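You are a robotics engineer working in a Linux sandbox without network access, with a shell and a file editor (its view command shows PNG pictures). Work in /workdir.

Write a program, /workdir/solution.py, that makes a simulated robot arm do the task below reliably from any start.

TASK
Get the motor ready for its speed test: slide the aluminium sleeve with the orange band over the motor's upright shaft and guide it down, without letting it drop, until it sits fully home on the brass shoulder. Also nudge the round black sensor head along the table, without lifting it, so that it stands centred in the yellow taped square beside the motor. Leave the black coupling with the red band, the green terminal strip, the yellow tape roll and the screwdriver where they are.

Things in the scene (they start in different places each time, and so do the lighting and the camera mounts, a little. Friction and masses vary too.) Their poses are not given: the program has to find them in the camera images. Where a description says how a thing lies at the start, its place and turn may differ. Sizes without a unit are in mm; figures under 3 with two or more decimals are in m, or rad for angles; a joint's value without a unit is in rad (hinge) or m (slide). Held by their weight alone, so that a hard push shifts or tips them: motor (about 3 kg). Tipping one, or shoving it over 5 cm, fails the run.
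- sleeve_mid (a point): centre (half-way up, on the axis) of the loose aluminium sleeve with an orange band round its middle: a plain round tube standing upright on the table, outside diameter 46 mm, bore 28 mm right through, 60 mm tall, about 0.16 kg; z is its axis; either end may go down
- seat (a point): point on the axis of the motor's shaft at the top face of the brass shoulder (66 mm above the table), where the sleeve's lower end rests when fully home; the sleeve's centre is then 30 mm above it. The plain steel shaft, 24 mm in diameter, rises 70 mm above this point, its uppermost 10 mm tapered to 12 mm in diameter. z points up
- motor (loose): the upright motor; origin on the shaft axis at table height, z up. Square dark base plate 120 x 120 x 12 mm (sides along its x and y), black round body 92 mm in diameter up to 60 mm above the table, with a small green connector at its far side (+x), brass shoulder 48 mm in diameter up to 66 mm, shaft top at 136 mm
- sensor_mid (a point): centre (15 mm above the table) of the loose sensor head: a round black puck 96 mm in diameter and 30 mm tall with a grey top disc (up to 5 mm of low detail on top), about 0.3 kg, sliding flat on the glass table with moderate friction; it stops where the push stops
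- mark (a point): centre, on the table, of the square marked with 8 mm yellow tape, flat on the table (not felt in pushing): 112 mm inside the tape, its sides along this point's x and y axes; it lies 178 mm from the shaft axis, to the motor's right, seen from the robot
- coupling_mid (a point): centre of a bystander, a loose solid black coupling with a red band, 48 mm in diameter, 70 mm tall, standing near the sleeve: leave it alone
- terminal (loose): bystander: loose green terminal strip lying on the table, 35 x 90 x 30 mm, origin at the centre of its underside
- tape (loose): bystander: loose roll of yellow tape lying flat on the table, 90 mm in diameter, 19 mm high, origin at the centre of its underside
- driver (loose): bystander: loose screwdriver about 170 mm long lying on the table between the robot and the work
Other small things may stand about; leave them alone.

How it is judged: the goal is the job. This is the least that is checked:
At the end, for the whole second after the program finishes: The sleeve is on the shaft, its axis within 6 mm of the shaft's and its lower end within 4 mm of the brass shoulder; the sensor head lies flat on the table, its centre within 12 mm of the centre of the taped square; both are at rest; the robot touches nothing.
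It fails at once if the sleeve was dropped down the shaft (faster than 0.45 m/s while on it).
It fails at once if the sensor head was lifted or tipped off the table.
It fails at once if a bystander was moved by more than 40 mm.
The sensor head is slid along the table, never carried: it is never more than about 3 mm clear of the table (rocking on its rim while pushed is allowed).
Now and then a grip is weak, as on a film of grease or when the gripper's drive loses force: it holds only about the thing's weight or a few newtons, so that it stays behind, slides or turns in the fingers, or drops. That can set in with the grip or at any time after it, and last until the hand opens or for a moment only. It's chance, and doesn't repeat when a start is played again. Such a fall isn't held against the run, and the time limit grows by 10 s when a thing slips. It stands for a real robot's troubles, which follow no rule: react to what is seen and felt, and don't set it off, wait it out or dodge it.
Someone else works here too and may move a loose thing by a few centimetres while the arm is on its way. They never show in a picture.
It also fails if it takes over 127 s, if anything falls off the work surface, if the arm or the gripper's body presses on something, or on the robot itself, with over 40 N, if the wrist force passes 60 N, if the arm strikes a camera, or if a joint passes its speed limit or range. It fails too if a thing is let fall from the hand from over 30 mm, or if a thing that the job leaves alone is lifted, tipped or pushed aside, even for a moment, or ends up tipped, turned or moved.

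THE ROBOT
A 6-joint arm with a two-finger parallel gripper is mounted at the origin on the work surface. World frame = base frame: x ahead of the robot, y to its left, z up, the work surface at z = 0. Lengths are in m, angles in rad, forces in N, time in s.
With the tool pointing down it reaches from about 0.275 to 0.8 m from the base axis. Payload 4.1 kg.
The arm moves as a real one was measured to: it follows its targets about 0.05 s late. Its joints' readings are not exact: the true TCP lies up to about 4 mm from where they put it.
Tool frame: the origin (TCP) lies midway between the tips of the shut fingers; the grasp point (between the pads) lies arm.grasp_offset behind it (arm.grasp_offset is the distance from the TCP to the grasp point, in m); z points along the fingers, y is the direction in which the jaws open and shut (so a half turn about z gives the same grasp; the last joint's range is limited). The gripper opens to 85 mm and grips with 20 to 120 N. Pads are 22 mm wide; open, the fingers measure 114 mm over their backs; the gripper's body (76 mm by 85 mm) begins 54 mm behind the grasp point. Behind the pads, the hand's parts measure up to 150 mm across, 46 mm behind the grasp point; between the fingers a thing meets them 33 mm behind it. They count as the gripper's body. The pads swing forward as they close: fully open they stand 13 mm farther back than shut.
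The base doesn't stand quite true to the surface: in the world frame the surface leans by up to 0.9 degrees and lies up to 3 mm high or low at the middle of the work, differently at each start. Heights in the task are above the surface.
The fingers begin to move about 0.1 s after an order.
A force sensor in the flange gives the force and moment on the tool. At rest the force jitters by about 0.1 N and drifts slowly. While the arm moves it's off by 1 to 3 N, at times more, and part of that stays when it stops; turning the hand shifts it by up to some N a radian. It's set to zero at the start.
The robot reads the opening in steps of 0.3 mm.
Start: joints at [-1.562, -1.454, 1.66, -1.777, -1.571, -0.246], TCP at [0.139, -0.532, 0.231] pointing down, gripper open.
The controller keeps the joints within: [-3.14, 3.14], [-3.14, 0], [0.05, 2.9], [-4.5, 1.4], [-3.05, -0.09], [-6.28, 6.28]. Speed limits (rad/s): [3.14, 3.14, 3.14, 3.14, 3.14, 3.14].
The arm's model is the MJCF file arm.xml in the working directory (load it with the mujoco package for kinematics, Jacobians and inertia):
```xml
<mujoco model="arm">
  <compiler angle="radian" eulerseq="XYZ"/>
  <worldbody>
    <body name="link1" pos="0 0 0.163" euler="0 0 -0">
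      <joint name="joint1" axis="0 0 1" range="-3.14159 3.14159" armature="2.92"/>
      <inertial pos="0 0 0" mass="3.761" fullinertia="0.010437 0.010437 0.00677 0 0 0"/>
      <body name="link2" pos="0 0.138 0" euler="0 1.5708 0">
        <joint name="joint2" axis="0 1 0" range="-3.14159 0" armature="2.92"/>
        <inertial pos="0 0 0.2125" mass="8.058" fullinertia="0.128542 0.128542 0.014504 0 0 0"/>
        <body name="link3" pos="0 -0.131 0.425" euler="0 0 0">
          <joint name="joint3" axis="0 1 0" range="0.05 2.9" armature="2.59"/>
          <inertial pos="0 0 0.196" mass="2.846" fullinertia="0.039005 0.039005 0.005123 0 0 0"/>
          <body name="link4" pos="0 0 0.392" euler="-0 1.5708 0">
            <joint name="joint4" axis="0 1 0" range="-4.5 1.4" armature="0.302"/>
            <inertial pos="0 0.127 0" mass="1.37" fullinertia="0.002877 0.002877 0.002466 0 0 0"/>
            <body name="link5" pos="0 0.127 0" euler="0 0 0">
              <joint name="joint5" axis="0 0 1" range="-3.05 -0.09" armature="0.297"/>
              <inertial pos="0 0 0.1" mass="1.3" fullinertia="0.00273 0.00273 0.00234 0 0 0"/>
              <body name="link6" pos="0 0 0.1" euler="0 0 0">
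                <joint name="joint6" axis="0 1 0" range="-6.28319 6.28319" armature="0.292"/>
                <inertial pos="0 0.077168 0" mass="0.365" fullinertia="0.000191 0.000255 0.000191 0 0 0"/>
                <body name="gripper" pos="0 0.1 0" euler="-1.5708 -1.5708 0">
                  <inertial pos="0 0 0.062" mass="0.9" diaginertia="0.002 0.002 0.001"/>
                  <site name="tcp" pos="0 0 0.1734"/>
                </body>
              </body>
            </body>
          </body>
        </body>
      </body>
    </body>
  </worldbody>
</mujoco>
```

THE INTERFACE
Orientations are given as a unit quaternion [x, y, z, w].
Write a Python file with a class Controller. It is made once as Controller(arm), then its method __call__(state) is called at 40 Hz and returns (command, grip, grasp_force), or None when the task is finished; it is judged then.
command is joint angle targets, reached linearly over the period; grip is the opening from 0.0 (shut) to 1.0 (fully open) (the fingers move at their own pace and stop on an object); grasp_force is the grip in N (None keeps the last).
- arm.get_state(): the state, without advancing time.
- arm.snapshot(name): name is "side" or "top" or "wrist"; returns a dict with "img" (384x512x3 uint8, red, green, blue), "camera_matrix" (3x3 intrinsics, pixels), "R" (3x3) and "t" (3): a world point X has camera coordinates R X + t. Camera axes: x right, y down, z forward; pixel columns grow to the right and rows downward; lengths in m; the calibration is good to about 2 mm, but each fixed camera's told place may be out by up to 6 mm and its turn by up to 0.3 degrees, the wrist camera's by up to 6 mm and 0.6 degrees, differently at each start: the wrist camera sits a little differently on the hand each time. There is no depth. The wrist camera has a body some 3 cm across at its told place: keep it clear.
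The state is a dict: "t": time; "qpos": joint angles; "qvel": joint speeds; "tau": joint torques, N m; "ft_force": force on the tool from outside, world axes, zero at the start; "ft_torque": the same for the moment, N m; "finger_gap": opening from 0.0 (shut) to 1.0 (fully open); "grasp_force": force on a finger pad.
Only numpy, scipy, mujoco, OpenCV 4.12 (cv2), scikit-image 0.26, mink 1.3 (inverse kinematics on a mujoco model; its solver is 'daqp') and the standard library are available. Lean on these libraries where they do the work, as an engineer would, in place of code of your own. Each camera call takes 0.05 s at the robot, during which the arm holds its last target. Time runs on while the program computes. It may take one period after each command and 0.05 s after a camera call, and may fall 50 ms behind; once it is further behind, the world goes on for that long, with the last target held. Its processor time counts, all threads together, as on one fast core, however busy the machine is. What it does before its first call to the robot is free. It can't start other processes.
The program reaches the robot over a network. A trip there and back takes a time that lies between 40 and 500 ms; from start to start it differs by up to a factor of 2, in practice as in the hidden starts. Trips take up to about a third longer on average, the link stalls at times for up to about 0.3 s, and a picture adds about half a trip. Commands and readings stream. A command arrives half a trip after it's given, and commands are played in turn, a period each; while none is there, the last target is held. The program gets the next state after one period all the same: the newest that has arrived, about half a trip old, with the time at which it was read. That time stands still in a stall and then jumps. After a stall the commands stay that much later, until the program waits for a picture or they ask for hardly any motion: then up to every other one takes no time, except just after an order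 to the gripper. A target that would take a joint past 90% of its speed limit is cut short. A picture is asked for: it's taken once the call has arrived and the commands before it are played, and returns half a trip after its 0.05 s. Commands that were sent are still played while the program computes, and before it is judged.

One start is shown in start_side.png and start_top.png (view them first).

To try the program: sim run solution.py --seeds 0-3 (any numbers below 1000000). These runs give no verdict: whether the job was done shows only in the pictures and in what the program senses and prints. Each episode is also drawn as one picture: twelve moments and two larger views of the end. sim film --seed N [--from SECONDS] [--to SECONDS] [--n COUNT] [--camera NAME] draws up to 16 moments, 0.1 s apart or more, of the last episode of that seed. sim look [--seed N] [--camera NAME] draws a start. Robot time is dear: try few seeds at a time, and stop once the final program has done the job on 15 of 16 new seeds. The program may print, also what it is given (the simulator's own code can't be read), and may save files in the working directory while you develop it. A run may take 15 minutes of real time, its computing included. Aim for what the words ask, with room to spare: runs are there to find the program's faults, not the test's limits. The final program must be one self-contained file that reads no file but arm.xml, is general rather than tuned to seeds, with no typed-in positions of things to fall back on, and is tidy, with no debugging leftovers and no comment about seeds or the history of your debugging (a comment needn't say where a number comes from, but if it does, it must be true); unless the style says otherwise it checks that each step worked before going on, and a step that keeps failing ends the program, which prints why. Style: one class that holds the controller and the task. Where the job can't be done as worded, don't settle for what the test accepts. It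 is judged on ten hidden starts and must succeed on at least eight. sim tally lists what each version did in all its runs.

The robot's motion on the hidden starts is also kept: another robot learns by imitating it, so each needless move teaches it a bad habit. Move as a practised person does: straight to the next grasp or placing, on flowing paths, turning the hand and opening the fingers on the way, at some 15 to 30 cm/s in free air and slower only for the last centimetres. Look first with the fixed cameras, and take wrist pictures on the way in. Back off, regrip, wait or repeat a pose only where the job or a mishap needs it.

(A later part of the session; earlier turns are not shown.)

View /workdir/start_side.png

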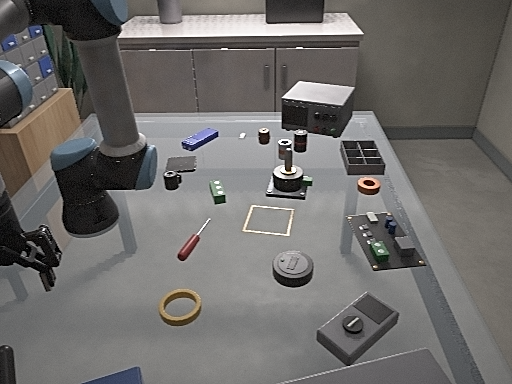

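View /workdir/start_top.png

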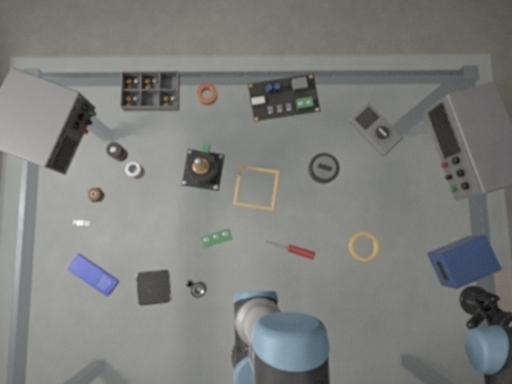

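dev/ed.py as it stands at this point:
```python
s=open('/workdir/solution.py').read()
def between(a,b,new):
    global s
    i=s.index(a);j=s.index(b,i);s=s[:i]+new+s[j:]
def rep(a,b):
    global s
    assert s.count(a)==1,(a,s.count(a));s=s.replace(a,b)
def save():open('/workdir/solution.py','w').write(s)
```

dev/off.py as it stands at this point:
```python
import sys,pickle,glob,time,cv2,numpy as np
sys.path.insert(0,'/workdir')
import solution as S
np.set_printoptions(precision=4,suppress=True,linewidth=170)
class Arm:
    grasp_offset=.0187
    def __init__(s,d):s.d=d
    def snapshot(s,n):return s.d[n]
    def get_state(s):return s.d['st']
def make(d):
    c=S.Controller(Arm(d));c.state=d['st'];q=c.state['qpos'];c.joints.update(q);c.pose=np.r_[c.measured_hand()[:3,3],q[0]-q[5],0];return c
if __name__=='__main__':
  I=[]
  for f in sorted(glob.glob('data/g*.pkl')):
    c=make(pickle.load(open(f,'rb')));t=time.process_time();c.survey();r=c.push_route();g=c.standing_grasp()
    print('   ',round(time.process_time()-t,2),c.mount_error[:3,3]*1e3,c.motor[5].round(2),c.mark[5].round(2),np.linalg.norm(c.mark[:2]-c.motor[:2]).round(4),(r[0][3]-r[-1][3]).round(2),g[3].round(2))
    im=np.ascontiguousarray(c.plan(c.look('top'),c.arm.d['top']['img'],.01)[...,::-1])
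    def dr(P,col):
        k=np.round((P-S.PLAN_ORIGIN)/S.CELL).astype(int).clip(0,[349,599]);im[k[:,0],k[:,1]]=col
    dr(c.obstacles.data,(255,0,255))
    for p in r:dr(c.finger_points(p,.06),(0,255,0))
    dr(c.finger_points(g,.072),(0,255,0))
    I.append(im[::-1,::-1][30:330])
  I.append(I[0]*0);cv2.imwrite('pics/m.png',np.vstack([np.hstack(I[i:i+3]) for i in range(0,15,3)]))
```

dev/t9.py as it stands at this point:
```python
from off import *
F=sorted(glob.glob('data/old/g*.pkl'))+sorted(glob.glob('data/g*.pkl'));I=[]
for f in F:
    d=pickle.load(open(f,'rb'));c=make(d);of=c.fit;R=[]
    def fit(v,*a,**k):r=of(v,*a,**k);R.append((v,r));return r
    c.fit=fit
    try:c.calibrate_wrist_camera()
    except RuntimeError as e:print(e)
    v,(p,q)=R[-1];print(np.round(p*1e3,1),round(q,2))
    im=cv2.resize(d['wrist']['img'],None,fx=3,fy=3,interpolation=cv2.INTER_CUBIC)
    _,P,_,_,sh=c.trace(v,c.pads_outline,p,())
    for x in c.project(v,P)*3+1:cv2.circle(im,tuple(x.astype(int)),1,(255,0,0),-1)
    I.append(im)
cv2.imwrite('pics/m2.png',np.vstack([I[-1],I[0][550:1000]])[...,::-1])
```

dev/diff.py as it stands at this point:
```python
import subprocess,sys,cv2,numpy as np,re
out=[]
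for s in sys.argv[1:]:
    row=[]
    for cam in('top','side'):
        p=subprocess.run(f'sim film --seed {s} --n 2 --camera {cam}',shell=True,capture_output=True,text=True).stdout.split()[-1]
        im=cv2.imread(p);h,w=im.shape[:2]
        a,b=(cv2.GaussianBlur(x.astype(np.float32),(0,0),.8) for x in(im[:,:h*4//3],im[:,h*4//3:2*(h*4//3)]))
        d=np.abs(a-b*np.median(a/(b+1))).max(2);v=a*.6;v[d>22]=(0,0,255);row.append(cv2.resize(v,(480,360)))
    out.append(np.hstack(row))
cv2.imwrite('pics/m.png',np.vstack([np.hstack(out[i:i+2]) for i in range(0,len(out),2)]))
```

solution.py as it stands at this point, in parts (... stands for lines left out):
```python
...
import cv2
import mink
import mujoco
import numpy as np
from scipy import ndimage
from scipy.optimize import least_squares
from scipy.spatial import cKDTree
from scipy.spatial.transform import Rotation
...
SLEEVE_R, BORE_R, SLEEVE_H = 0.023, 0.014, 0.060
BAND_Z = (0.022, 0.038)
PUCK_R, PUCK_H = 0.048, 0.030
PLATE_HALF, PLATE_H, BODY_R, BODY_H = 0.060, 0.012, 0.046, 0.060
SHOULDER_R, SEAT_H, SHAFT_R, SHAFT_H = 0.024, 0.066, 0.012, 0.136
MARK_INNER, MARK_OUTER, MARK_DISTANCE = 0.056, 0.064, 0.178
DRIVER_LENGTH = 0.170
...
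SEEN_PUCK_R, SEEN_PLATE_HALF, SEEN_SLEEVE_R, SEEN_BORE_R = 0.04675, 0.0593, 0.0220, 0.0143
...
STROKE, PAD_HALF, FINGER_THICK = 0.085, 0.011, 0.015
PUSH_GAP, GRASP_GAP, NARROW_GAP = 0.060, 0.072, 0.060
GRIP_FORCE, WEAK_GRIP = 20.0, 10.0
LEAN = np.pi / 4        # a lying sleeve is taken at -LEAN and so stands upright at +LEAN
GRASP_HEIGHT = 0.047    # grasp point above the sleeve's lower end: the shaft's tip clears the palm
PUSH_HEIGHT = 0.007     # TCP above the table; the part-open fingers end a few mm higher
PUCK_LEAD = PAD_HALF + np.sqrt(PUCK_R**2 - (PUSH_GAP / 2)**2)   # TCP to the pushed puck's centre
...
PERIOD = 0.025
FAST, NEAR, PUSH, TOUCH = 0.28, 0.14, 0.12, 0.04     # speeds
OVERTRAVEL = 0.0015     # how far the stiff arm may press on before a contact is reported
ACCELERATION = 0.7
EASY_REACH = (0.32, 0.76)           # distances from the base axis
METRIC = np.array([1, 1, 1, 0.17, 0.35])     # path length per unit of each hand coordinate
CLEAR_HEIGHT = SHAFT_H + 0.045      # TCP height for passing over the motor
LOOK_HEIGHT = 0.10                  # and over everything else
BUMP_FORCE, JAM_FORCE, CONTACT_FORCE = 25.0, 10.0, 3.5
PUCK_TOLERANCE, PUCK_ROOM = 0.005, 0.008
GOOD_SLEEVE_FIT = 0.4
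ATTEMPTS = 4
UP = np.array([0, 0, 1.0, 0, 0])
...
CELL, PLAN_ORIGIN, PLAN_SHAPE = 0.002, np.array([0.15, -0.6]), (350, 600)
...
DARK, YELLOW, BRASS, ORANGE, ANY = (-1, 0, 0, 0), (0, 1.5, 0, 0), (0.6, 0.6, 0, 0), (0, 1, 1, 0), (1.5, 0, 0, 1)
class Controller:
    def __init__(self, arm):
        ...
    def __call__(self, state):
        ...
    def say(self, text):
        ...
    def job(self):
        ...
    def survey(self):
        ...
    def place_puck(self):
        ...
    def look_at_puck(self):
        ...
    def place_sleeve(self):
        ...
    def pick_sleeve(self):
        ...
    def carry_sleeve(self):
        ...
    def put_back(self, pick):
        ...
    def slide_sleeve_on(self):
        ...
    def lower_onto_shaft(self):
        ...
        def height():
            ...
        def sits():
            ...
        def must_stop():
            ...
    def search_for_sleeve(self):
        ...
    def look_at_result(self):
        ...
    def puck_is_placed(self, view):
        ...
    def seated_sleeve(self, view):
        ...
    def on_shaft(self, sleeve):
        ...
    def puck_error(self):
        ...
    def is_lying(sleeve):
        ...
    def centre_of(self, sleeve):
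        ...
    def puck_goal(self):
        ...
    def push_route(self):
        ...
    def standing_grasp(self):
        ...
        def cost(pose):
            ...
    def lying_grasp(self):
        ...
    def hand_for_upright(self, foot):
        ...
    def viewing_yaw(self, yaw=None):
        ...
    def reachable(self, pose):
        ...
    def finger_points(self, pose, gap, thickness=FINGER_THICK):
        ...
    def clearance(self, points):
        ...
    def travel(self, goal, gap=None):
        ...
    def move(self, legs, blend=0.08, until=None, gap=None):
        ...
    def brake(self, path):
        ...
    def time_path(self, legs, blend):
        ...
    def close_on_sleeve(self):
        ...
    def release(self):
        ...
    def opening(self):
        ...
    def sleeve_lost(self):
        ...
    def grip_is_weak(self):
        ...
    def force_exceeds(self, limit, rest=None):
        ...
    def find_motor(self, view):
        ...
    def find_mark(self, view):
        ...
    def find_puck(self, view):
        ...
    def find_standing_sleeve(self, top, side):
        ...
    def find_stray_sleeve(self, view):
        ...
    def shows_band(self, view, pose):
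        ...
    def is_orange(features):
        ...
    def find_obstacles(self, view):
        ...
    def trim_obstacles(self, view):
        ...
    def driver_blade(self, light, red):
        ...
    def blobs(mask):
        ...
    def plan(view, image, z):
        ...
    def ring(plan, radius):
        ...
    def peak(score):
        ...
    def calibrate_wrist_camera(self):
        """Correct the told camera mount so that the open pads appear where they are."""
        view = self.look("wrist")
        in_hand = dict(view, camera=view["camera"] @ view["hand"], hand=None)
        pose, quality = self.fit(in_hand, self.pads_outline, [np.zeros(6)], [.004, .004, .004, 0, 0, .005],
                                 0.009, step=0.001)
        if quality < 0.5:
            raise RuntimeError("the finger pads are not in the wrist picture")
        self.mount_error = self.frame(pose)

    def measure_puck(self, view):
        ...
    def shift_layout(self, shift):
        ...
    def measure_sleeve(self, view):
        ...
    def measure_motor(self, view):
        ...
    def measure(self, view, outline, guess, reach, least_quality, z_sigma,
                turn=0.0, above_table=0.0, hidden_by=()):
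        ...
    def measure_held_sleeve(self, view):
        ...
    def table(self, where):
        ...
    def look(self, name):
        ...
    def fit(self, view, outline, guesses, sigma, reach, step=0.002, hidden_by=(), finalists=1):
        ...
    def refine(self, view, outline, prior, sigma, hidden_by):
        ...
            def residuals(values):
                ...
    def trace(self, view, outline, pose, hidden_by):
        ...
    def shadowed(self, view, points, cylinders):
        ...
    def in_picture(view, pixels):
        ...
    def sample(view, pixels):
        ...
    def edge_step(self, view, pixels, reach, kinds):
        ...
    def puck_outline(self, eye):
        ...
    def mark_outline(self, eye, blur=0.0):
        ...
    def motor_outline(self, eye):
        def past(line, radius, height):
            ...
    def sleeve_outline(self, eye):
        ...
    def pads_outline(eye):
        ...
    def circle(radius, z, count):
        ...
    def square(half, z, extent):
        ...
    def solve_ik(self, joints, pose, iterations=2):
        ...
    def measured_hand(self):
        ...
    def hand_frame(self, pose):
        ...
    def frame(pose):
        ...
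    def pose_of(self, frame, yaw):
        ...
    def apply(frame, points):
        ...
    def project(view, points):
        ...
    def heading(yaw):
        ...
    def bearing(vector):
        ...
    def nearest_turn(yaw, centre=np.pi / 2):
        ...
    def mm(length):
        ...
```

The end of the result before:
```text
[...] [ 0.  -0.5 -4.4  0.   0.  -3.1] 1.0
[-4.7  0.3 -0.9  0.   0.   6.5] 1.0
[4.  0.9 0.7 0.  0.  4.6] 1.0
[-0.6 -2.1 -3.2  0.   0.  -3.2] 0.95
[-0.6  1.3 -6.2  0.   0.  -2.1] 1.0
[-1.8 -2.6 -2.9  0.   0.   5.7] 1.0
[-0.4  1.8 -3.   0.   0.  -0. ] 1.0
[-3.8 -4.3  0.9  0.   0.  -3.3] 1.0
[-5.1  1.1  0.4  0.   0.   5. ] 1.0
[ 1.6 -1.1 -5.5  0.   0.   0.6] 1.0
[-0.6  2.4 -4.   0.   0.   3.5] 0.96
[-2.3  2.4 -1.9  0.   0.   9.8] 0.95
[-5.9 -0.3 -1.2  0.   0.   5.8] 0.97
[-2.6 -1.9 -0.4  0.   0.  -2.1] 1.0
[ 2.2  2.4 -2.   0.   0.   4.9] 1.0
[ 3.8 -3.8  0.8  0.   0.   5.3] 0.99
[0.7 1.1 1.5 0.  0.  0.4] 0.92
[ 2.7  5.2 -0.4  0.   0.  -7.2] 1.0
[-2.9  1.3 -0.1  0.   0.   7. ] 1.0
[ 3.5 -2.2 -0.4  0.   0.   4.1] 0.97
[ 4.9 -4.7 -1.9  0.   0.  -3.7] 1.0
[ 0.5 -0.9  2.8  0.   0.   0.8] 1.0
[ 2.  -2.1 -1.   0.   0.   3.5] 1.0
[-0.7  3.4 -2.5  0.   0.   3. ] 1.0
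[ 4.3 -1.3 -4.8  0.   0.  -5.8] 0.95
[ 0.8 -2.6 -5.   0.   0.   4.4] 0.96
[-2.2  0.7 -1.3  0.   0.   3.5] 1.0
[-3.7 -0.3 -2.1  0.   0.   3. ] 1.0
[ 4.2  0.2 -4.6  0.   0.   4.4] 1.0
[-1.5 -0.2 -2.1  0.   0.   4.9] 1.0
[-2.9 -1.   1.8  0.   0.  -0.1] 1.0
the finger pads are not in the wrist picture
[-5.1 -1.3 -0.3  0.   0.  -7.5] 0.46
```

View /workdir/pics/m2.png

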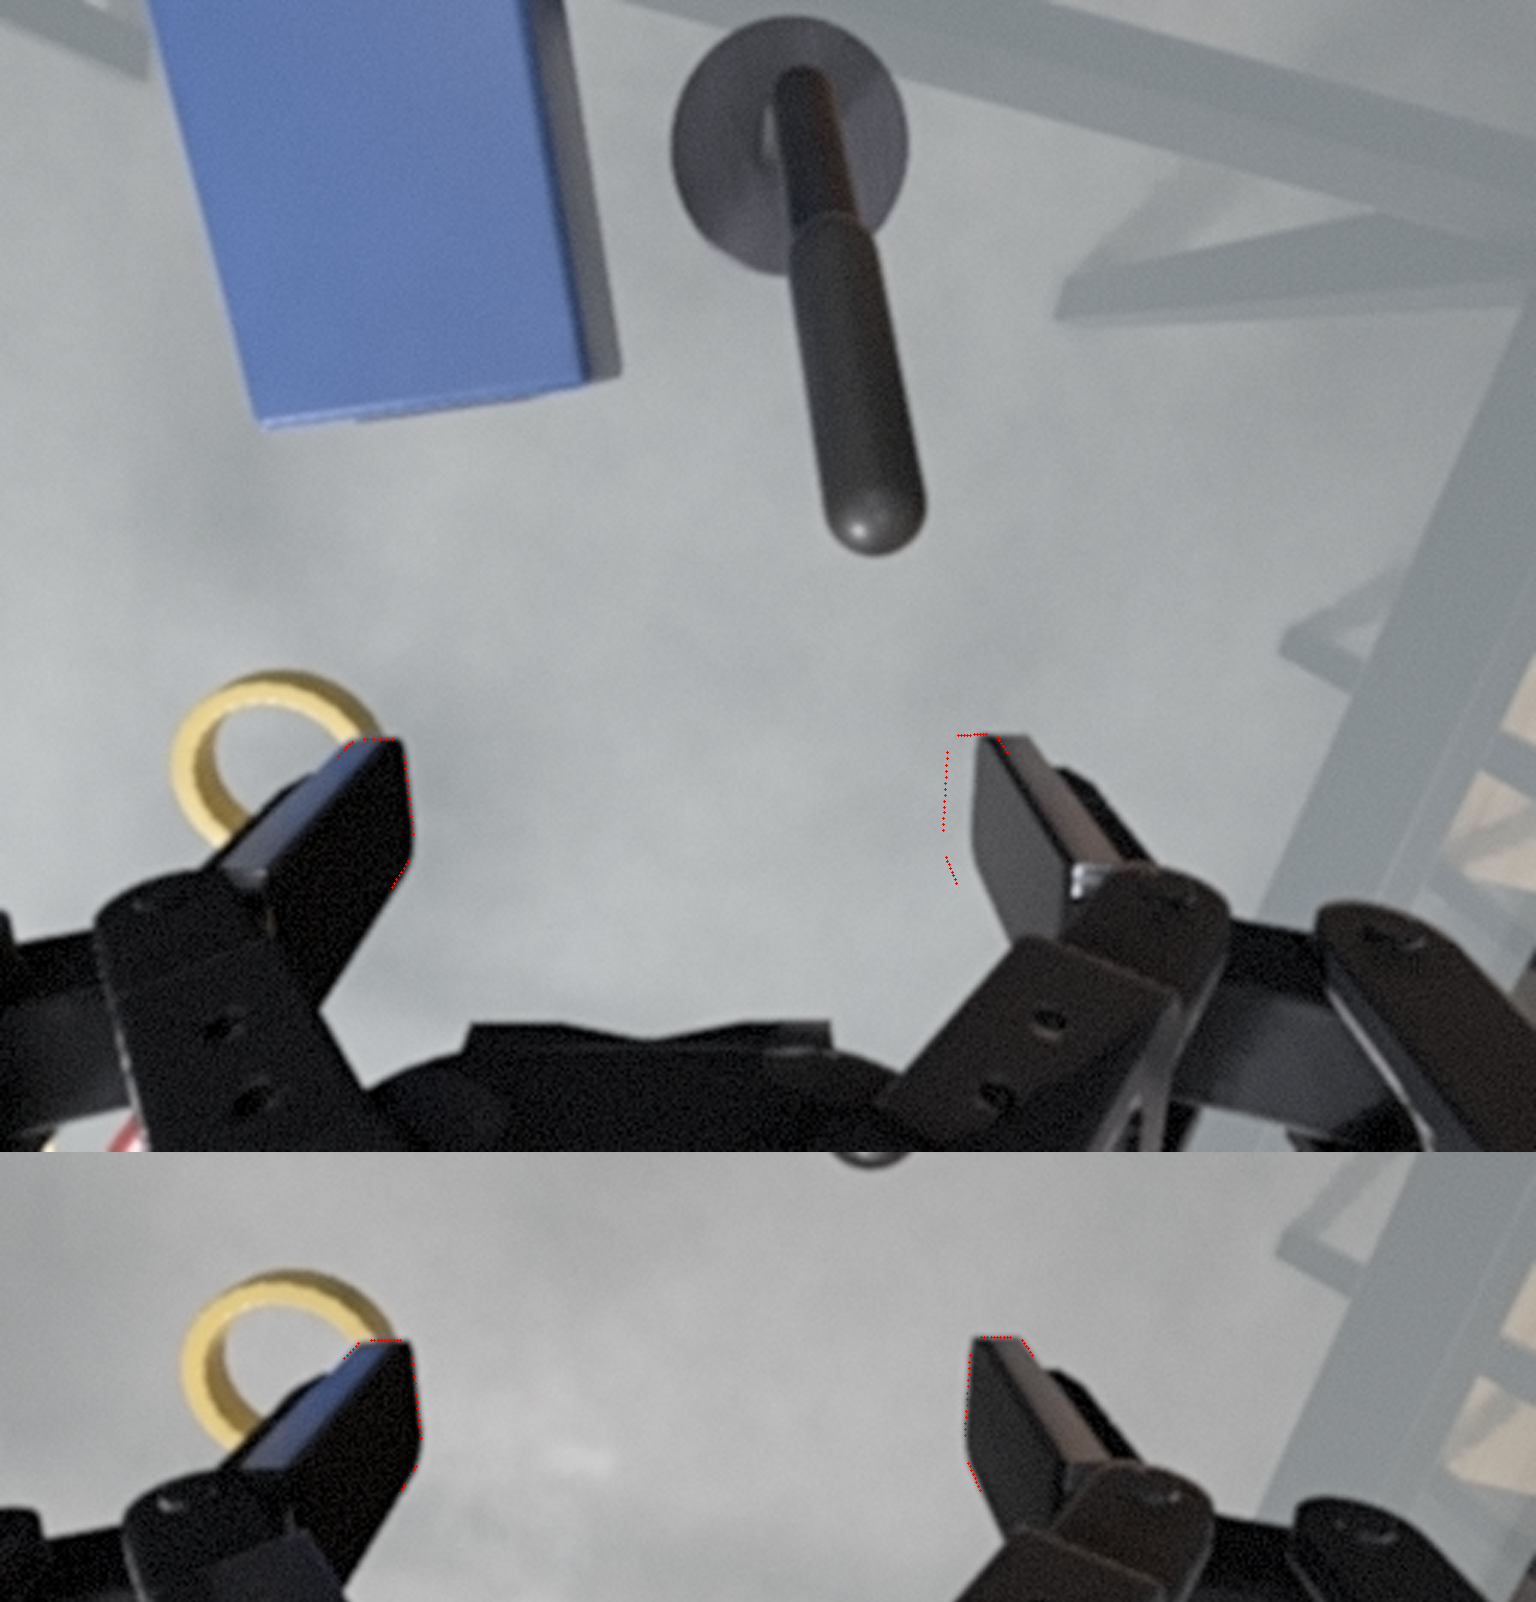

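```bash
cd /workdir && python dev/t9.py > dev/before.txt; cd dev && python - <<'E'
from ed import *
rep('''        pose, quality = self.fit(in_hand, self.pads_outline, [np.zeros(6)], [.004, .004, .004, 0, 0, .005],
                                 0.009, step=0.001)
''','''        guesses = [np.r_[0, 0, depth, 0, 0, 0] for depth in np.arange(-3, 4) * 0.002]
        pose, quality = self.fit(in_hand, self.pads_outline, guesses, [.004, .004, .004, 0, 0, .005],
                                 0.009, step=0.001, finalists=2)
''')
save()
E
cd .. && python dev/t9.py > dev/after.txt; grep -v finger dev/before.txt | paste - dev/after.txt
python - <<'E'
import sys;sys.path.insert(0,'dev')
from off import *
d=pickle.load(open(sorted(glob.glob('data/g*.pkl'))[-1],'rb'));c=make(d);t=time.process_time();c.calibrate_wrist_camera();print(time.process_time()-t)
# told camera displaced further, up to the stated limits
rng=np.random.default_rng(0);bad=0;n=0
for f in sorted(glob.glob('data/g*.pkl')):
    d=pickle.load(open(f,'rb'));c=make(d);c.calibrate_wrist_camera();v=c.look('wrist');true=c.camera_in_hand@c.mount_error;H=v['hand']
    for k in range(8):
        e=np.r_[rng.choice([-1,1],3)*rng.uniform(.002,.007,3),0,0,rng.uniform(-.01,.01)]
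        cam=true@np.linalg.inv(c.frame(e))@np.linalg.inv(H)
        d2=dict(d,wrist=dict(d['wrist'],R=cam[:3,:3],t=cam[:3,3]));c2=make(d2);n+=1
        try:c2.calibrate_wrist_camera();err=np.abs(c2.mount_error[:3,3]-e[:3]).max()
        except RuntimeError:err=1
        if err>.0007:bad+=1;print(e,err)
print(bad,n)
E
```

```text
[-3.5  1.2 -3.8  0.   0.  -5.7] 1.0	[-3.5  1.2 -3.8  0.   0.  -5.9] 1.0
[-2.7 -4.7 -2.6  0.   0.  -4.3] 1.0	[-2.7 -4.7 -2.6  0.   0.  -4.7] 1.0
[ 0.8 -0.6  2.9  0.   0.  -6.1] 1.0	[ 0.8 -0.6  2.9  0.   0.  -6.1] 1.0
[ 0.  -0.5 -4.4  0.   0.  -3.1] 1.0	[ 0.  -0.5 -4.3  0.   0.  -3. ] 1.0
[-4.7  0.3 -0.9  0.   0.   6.5] 1.0	[-4.7  0.3 -0.9  0.   0.   6.8] 1.0
[4.  0.9 0.7 0.  0.  4.6] 1.0	[4.  0.9 0.7 0.  0.  4.6] 1.0
[-0.6 -2.1 -3.2  0.   0.  -3.2] 0.95	[-0.6 -2.1 -3.2  0.   0.  -2.6] 0.95
[-0.6  1.3 -6.2  0.   0.  -2.1] 1.0	[-0.6  1.3 -6.2  0.   0.  -2.4] 1.0
[-1.8 -2.6 -2.9  0.   0.   5.7] 1.0	[-1.8 -2.6 -2.9  0.   0.   5.8] 0.99
[-0.4  1.8 -3.   0.   0.  -0. ] 1.0	[-0.4  1.8 -3.   0.   0.  -0. ] 1.0
[-3.8 -4.3  0.9  0.   0.  -3.3] 1.0	[-3.8 -4.3  0.9  0.   0.  -3.2] 1.0
[-5.1  1.1  0.4  0.   0.   5. ] 1.0	[-5.1  1.1  0.4  0.   0.   5.3] 1.0
[ 1.6 -1.1 -5.5  0.   0.   0.6] 1.0	[ 1.6 -1.1 -5.5  0.   0.   0.5] 1.0
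[-0.6  2.4 -4.   0.   0.   3.5] 0.96	[-0.6  2.4 -4.1  0.   0.   3.6] 0.96
[-2.3  2.4 -1.9  0.   0.   9.8] 0.95	[-2.3  2.4 -1.9  0.   0.   9.7] 0.95
[-5.9 -0.3 -1.2  0.   0.   5.8] 0.97	[-5.9 -0.3 -1.2  0.   0.   6. ] 0.99
[-2.6 -1.9 -0.4  0.   0.  -2.1] 1.0	[-2.6 -1.9 -0.4  0.   0.  -2.2] 1.0
[ 2.2  2.4 -2.   0.   0.   4.9] 1.0	[ 2.2  2.4 -2.   0.   0.   4.8] 1.0
[ 3.8 -3.8  0.8  0.   0.   5.3] 0.99	[ 3.8 -3.8  0.8  0.   0.   5.2] 1.0
[0.7 1.1 1.5 0.  0.  0.4] 0.92	[0.7 1.1 1.5 0.  0.  0.4] 0.92
[ 2.7  5.2 -0.4  0.   0.  -7.2] 1.0	[ 2.7  5.2 -0.5  0.   0.  -7.2] 1.0
[-2.9  1.3 -0.1  0.   0.   7. ] 1.0	[-2.9  1.3 -0.1  0.   0.   7.1] 1.0
[ 3.5 -2.2 -0.4  0.   0.   4.1] 0.97	[ 3.5 -2.2 -0.4  0.   0.   4.1] 0.97
[ 4.9 -4.7 -1.9  0.   0.  -3.7] 1.0	[ 4.9 -4.7 -1.9  0.   0.  -3.7] 1.0
[ 0.5 -0.9  2.8  0.   0.   0.8] 1.0	[ 0.5 -0.9  2.8  0.   0.   0.8] 1.0
[ 2.  -2.1 -1.   0.   0.   3.5] 1.0	[ 2.  -2.1 -1.   0.   0.   3.7] 1.0
[-0.7  3.4 -2.5  0.   0.   3. ] 1.0	[-0.7  3.4 -2.5  0.   0.   3. ] 1.0
[ 4.3 -1.3 -4.8  0.   0.  -5.8] 0.95	[ 4.3 -1.3 -4.8  0.   0.  -5.9] 0.95
[ 0.8 -2.6 -5.   0.   0.   4.4] 0.96	[ 0.8 -2.6 -5.1  0.   0.   4.3] 0.96
[-2.2  0.7 -1.3  0.   0.   3.5] 1.0	[-2.2  0.7 -1.3  0.   0.   3.4] 1.0
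[-3.7 -0.3 -2.1  0.   0.   3. ] 1.0	[-3.7 -0.3 -2.2  0.   0.   2.8] 1.0
[ 4.2  0.2 -4.6  0.   0.   4.4] 1.0	[ 4.2  0.2 -4.6  0.   0.   4.1] 1.0
[-1.5 -0.2 -2.1  0.   0.   4.9] 1.0	[-1.5 -0.2 -2.1  0.   0.   4.8] 1.0
[-2.9 -1.   1.8  0.   0.  -0.1] 1.0	[-2.9 -1.   1.8  0.   0.  -0.1] 1.0
[-5.1 -1.3 -0.3  0.   0.  -7.5] 0.46	[-2.   1.2 -6.8  0.   0.  -5.1] 0.97
0.03652147800000005
0 168
```

```bash
cd /workdir && sim run solution.py --seeds 806,900-907 > dev/b900.txt; sim run solution.py --seeds 908-915 >> dev/b900.txt; grep -vE "drawn|motor |sleeve at|foot at|as last seen|printed" dev/b900.txt | cut -c1-210; sim tally | tail -3
python - <<'E'
import cv2,glob,os,numpy as np
I=[]
for s in [*range(900,916),806]:
    g=glob.glob(f'pics/film_*_{s}.png')
    if not g:I.append(np.zeros((300,400,3),np.uint8));continue
    im=cv2.resize(cv2.imread(max(g,key=os.path.getmtime))[675:,:600],(400,300),interpolation=cv2.INTER_AREA);cv2.putText(im,str(s),(340,25),0,.7,(0,0,255),2);I.append(im)
I+=[I[0]*0]*3
cv2.imwrite('pics/m.png',np.vstack([np.hstack(I[i:i+5]) for i in range(0,20,5)]))
E
```

View /workdir/pics/m.png

```text
seed 806: ran (25.32 s, 0.68 s of it while the program computed)
  peaks (forces smoothed over 0.04 s; joint_speed as a share of its limit): {'wrist_N': 17.35, 'joint_speed': 0.49}
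      9.7 s  sensor head 0.9, -1.5 mm from the square's centre
     15.9 s  fingers closed at 46.0 mm with 21 N
     22.1 s  shoulder felt -1.0 mm from the expected height
     23.8 s  sensor head 1.7, -1.4 mm from the square's centre
     23.8 s  done: the sleeve is seen seated and the sensor head centred
seed 900: ran (22.77 s, 0.63 s of it while the program computed)
  peaks (forces smoothed over 0.04 s; joint_speed as a share of its limit): {'wrist_N': 16.34, 'joint_speed': 0.49}
      8.8 s  sensor head -0.5, -0.7 mm from the square's centre
     14.2 s  fingers closed at 45.4 mm with 13 N
     19.6 s  shoulder felt -0.3 mm from the expected height
     21.2 s  sensor head 0.3, -0.6 mm from the square's centre
     21.2 s  done: the sleeve is seen seated and the sensor head centred
seed 901: ran (22.97 s, 0.69 s of it while the program computed)
  peaks (forces smoothed over 0.04 s; joint_speed as a share of its limit): {'wrist_N': 9.49, 'joint_speed': 0.4}
      9.3 s  sensor head -1.5, -1.2 mm from the square's centre
     14.1 s  fingers closed at 45.7 mm with 22 N
     19.8 s  shoulder felt -0.6 mm from the expected height
     21.5 s  sensor head -1.8, -1.0 mm from the square's centre
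     21.5 s  done: the sleeve is seen seated and the sensor head centred
seed 902: ran (24.12 s, 0.66 s of it while the program computed)
  peaks (forces smoothed over 0.04 s; joint_speed as a share of its limit): {'wrist_N': 17.82, 'joint_speed': 0.48}; upsets: ['sleeve was moved 22 mm at 12.3 s']
      8.6 s  sensor head -0.9, 0.8 mm from the square's centre
     14.7 s  fingers closed at 46.0 mm with 21 N
     20.9 s  shoulder felt -0.7 mm from the expected height
     22.5 s  sensor head -0.6, 0.6 mm from the square's centre
     22.5 s  done: the sleeve is seen seated and the sensor head centred
seed 903: ran (26.32 s, 0.67 s of it while the program computed)
  peaks (forces smoothed over 0.04 s; joint_speed as a share of its limit): {'wrist_N': 3.49, 'joint_speed': 0.45}
     10.7 s  sensor head 6.3, -2.0 mm from the square's centre
     16.8 s  fingers closed at 45.2 mm with 20 N
     22.9 s  shoulder felt 0.8 mm from the expected height
     24.7 s  sensor head 6.5, -1.5 mm from the square's centre
     24.7 s  done: the sleeve is seen seated and the sensor head centred
seed 904: ran (24.36 s, 0.65 s of it while the program computed)
  peaks (forces smoothed over 0.04 s; joint_speed as a share of its limit): {'wrist_N': 19.35, 'joint_speed': 0.48}; upsets: ['sleeve was moved 30 mm at 12.1 s']
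      9.1 s  sensor head -0.1, 0.7 mm from the square's centre
     14.9 s  fingers closed at 44.6 mm with 23 N
     20.9 s  shoulder felt -0.6 mm from the expected height
     22.8 s  sensor head -0.2, 0.8 mm from the square's centre
     22.8 s  done: the sleeve is seen seated and the sensor head centred
seed 905: ran (24.94 s, 0.7 s of it while the program computed)
  peaks (forces smoothed over 0.04 s; joint_speed as a share of its limit): {'wrist_N': 15.01, 'joint_speed': 0.48}; upsets: ['sleeve was moved 29 mm at 13.1 s']
     10.2 s  sensor head -1.7, 1.5 mm from the square's centre
     15.9 s  fingers closed at 44.6 mm with 21 N
     21.6 s  shoulder felt -0.0 mm from the expected height
     23.4 s  sensor head -1.9, 0.5 mm from the square's centre
     23.4 s  done: the sleeve is seen seated and the sensor head centred
seed 906: ran (37.44 s, 1.34 s of it while the program computed)
  peaks (forces smoothed over 0.04 s; joint_speed as a share of its limit): {'wrist_N': 13.91, 'joint_speed': 0.32}; upsets: ['sleeve was moved 26 mm at 11.8 s']
      8.9 s  sensor head -0.2, 0.6 mm from the square's centre
     14.4 s  fingers closed at 44.3 mm with 21 N
     15.2 s  the grip gave way
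     15.9 s  the sleeve is no longer in the hand
     23.8 s  sleeve found upright at 573.3, 262.1, -3.3 mm
     28.0 s  fingers closed at 44.3 mm with 21 N
     34.0 s  shoulder felt -0.3 mm from the expected height
     35.9 s  sensor head -0.5, 0.5 mm from the square's centre
     35.9 s  done: the sleeve is seen seated and the sensor head centred
seed 907: ran (20.75 s, 0.64 s of it while the program computed)
  peaks (forces smoothed over 0.04 s; joint_speed as a share of its limit): {'wrist_N': 10.27, 'joint_speed': 0.38}; upsets: ['sleeve was moved 28 mm at 9.1 s']
      7.6 s  sensor head -0.8, 1.1 mm from the square's centre
     12.2 s  fingers closed at 44.6 mm with 23 N
     17.7 s  shoulder felt -0.4 mm from the expected height
     19.2 s  sensor head -1.1, 0.8 mm from the square's centre
     19.2 s  done: the sleeve is seen seated and the sensor head centred
9 run
seed 908: ran (20.95 s, 0.64 s of it while the program computed)
  peaks (forces smoothed over 0.04 s; joint_speed as a share of its limit): {'wrist_N': 16.2, 'joint_speed': 0.33}
      4.6 s  sensor head -36.6, -15.0 mm from the square's centre
      6.5 s  sensor head -0.3, 0.1 mm from the square's centre
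     11.8 s  fingers closed at 45.2 mm with 21 N
     17.9 s  shoulder felt -1.5 mm from the expected height
     19.4 s  sensor head -0.1, 0.6 mm from the square's centre
     19.4 s  done: the sleeve is seen seated and the sensor head centred
seed 909: ran (25.97 s, 0.66 s of it while the program computed)
  peaks (forces smoothed over 0.04 s; joint_speed as a share of its limit): {'wrist_N': 11.66, 'joint_speed': 0.43}; upsets: ['sleeve was moved 15 mm at 13.5 s']
     10.4 s  sensor head -0.5, -0.3 mm from the square's centre
     16.4 s  fingers closed at 44.6 mm with 20 N
     22.5 s  shoulder felt -0.0 mm from the expected height
     24.4 s  sensor head -0.5, -0.3 mm from the square's centre
     24.4 s  done: the sleeve is seen seated and the sensor head centred
seed 910: ran (23.81 s, 0.69 s of it while the program computed)
  peaks (forces smoothed over 0.04 s; joint_speed as a share of its limit): {'wrist_N': 16.83, 'joint_speed': 0.49}; upsets: ['sleeve was moved 20 mm at 12.0 s']
      9.3 s  sensor head -1.1, 0.2 mm from the square's centre
     15.2 s  fingers closed at 44.9 mm with 21 N
     20.8 s  shoulder felt -1.1 mm from the expected height
     22.3 s  sensor head -1.2, 0.4 mm from the square's centre
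     22.3 s  done: the sleeve is seen seated and the sensor head centred
seed 911: ran (21.72 s, 0.67 s of it while the program computed)
  peaks (forces smoothed over 0.04 s; joint_speed as a share of its limit): {'wrist_N': 14.6, 'joint_speed': 0.43}; upsets: ['sleeve was moved 19 mm at 11.3 s']
      8.8 s  sensor head -1.7, 0.8 mm from the square's centre
     13.7 s  fingers closed at 44.3 mm with 21 N
     18.6 s  shoulder felt 0.2 mm from the expected height
     20.2 s  sensor head -2.0, 0.8 mm from the square's centre
     20.2 s  done: the sleeve is seen seated and the sensor head centred
seed 912: ran (26.14 s, 0.62 s of it while the program computed)
  peaks (forces smoothed over 0.04 s; joint_speed as a share of its limit): {'wrist_N': 17.81, 'joint_speed': 0.52}; upsets: ['sleeve was moved 35 mm at 12.2 s']
      9.3 s  sensor head 0.1, 0.4 mm from the square's centre
     15.8 s  fingers closed at 46.0 mm with 22 N
     22.8 s  shoulder felt -1.7 mm from the expected height
     24.6 s  sensor head -0.1, 0.9 mm from the square's centre
     24.6 s  done: the sleeve is seen seated and the sensor head centred
seed 913: ran (23.02 s, 0.66 s of it while the program computed)
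  peaks (forces smoothed over 0.04 s; joint_speed as a share of its limit): {'wrist_N': 14.35, 'joint_speed': 0.41}; upsets: ['sleeve was moved 17 mm at 10.7 s']
      8.4 s  sensor head -0.5, 0.3 mm from the square's centre
     13.8 s  fingers closed at 45.2 mm with 21 N
     19.7 s  shoulder felt -0.4 mm from the expected height
     21.4 s  sensor head -0.6, -0.2 mm from the square's centre
     21.4 s  done: the sleeve is seen seated and the sensor head centred
seed 914: ran (25.64 s, 0.7 s of it while the program computed)
  peaks (forces smoothed over 0.04 s; joint_speed as a share of its limit): {'wrist_N': 17.27, 'joint_speed': 0.44}; upsets: ['sleeve was moved 20 mm at 12.9 s']
     10.6 s  sensor head 0.2, -1.7 mm from the square's centre
     16.1 s  fingers closed at 46.0 mm with 22 N
     22.1 s  shoulder felt -0.4 mm from the expected height
     24.0 s  sensor head 0.1, -1.5 mm from the square's centre
     24.0 s  done: the sleeve is seen seated and the sensor head centred
seed 915: ran (23.92 s, 0.65 s of it while the program computed)
  peaks (forces smoothed over 0.04 s; joint_speed as a share of its limit): {'wrist_N': 14.94, 'joint_speed': 0.5}
      9.4 s  sensor head 8.3, 3.5 mm from the square's centre
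     14.9 s  fingers closed at 45.2 mm with 21 N
     20.6 s  shoulder felt -0.8 mm from the expected height
     22.4 s  sensor head 7.1, 3.8 mm from the square's centre
     22.4 s  giving up: the sleeve is seated, but the sensor head is left 8.0 mm off centre: going further would push a thing that lies in the square
8 run
version 14, solution.py: 33 runs, on seeds 500,700-715,800-815; peak wrist force 25 N, highest fall 0 mm, largest shift of a thing to be left alone 0 mm
version 15, dev/logged.py: 2 runs, on seeds 709,712; peak wrist force 20 N, highest fall 0 mm, largest shift of a thing to be left alone 0 mm
version 16, solution.py as it stands: 17 runs, on seeds 806,900-915; peak wrist force 19 N, highest fall 0 mm, largest shift of a thing to be left alone 0 mm
```

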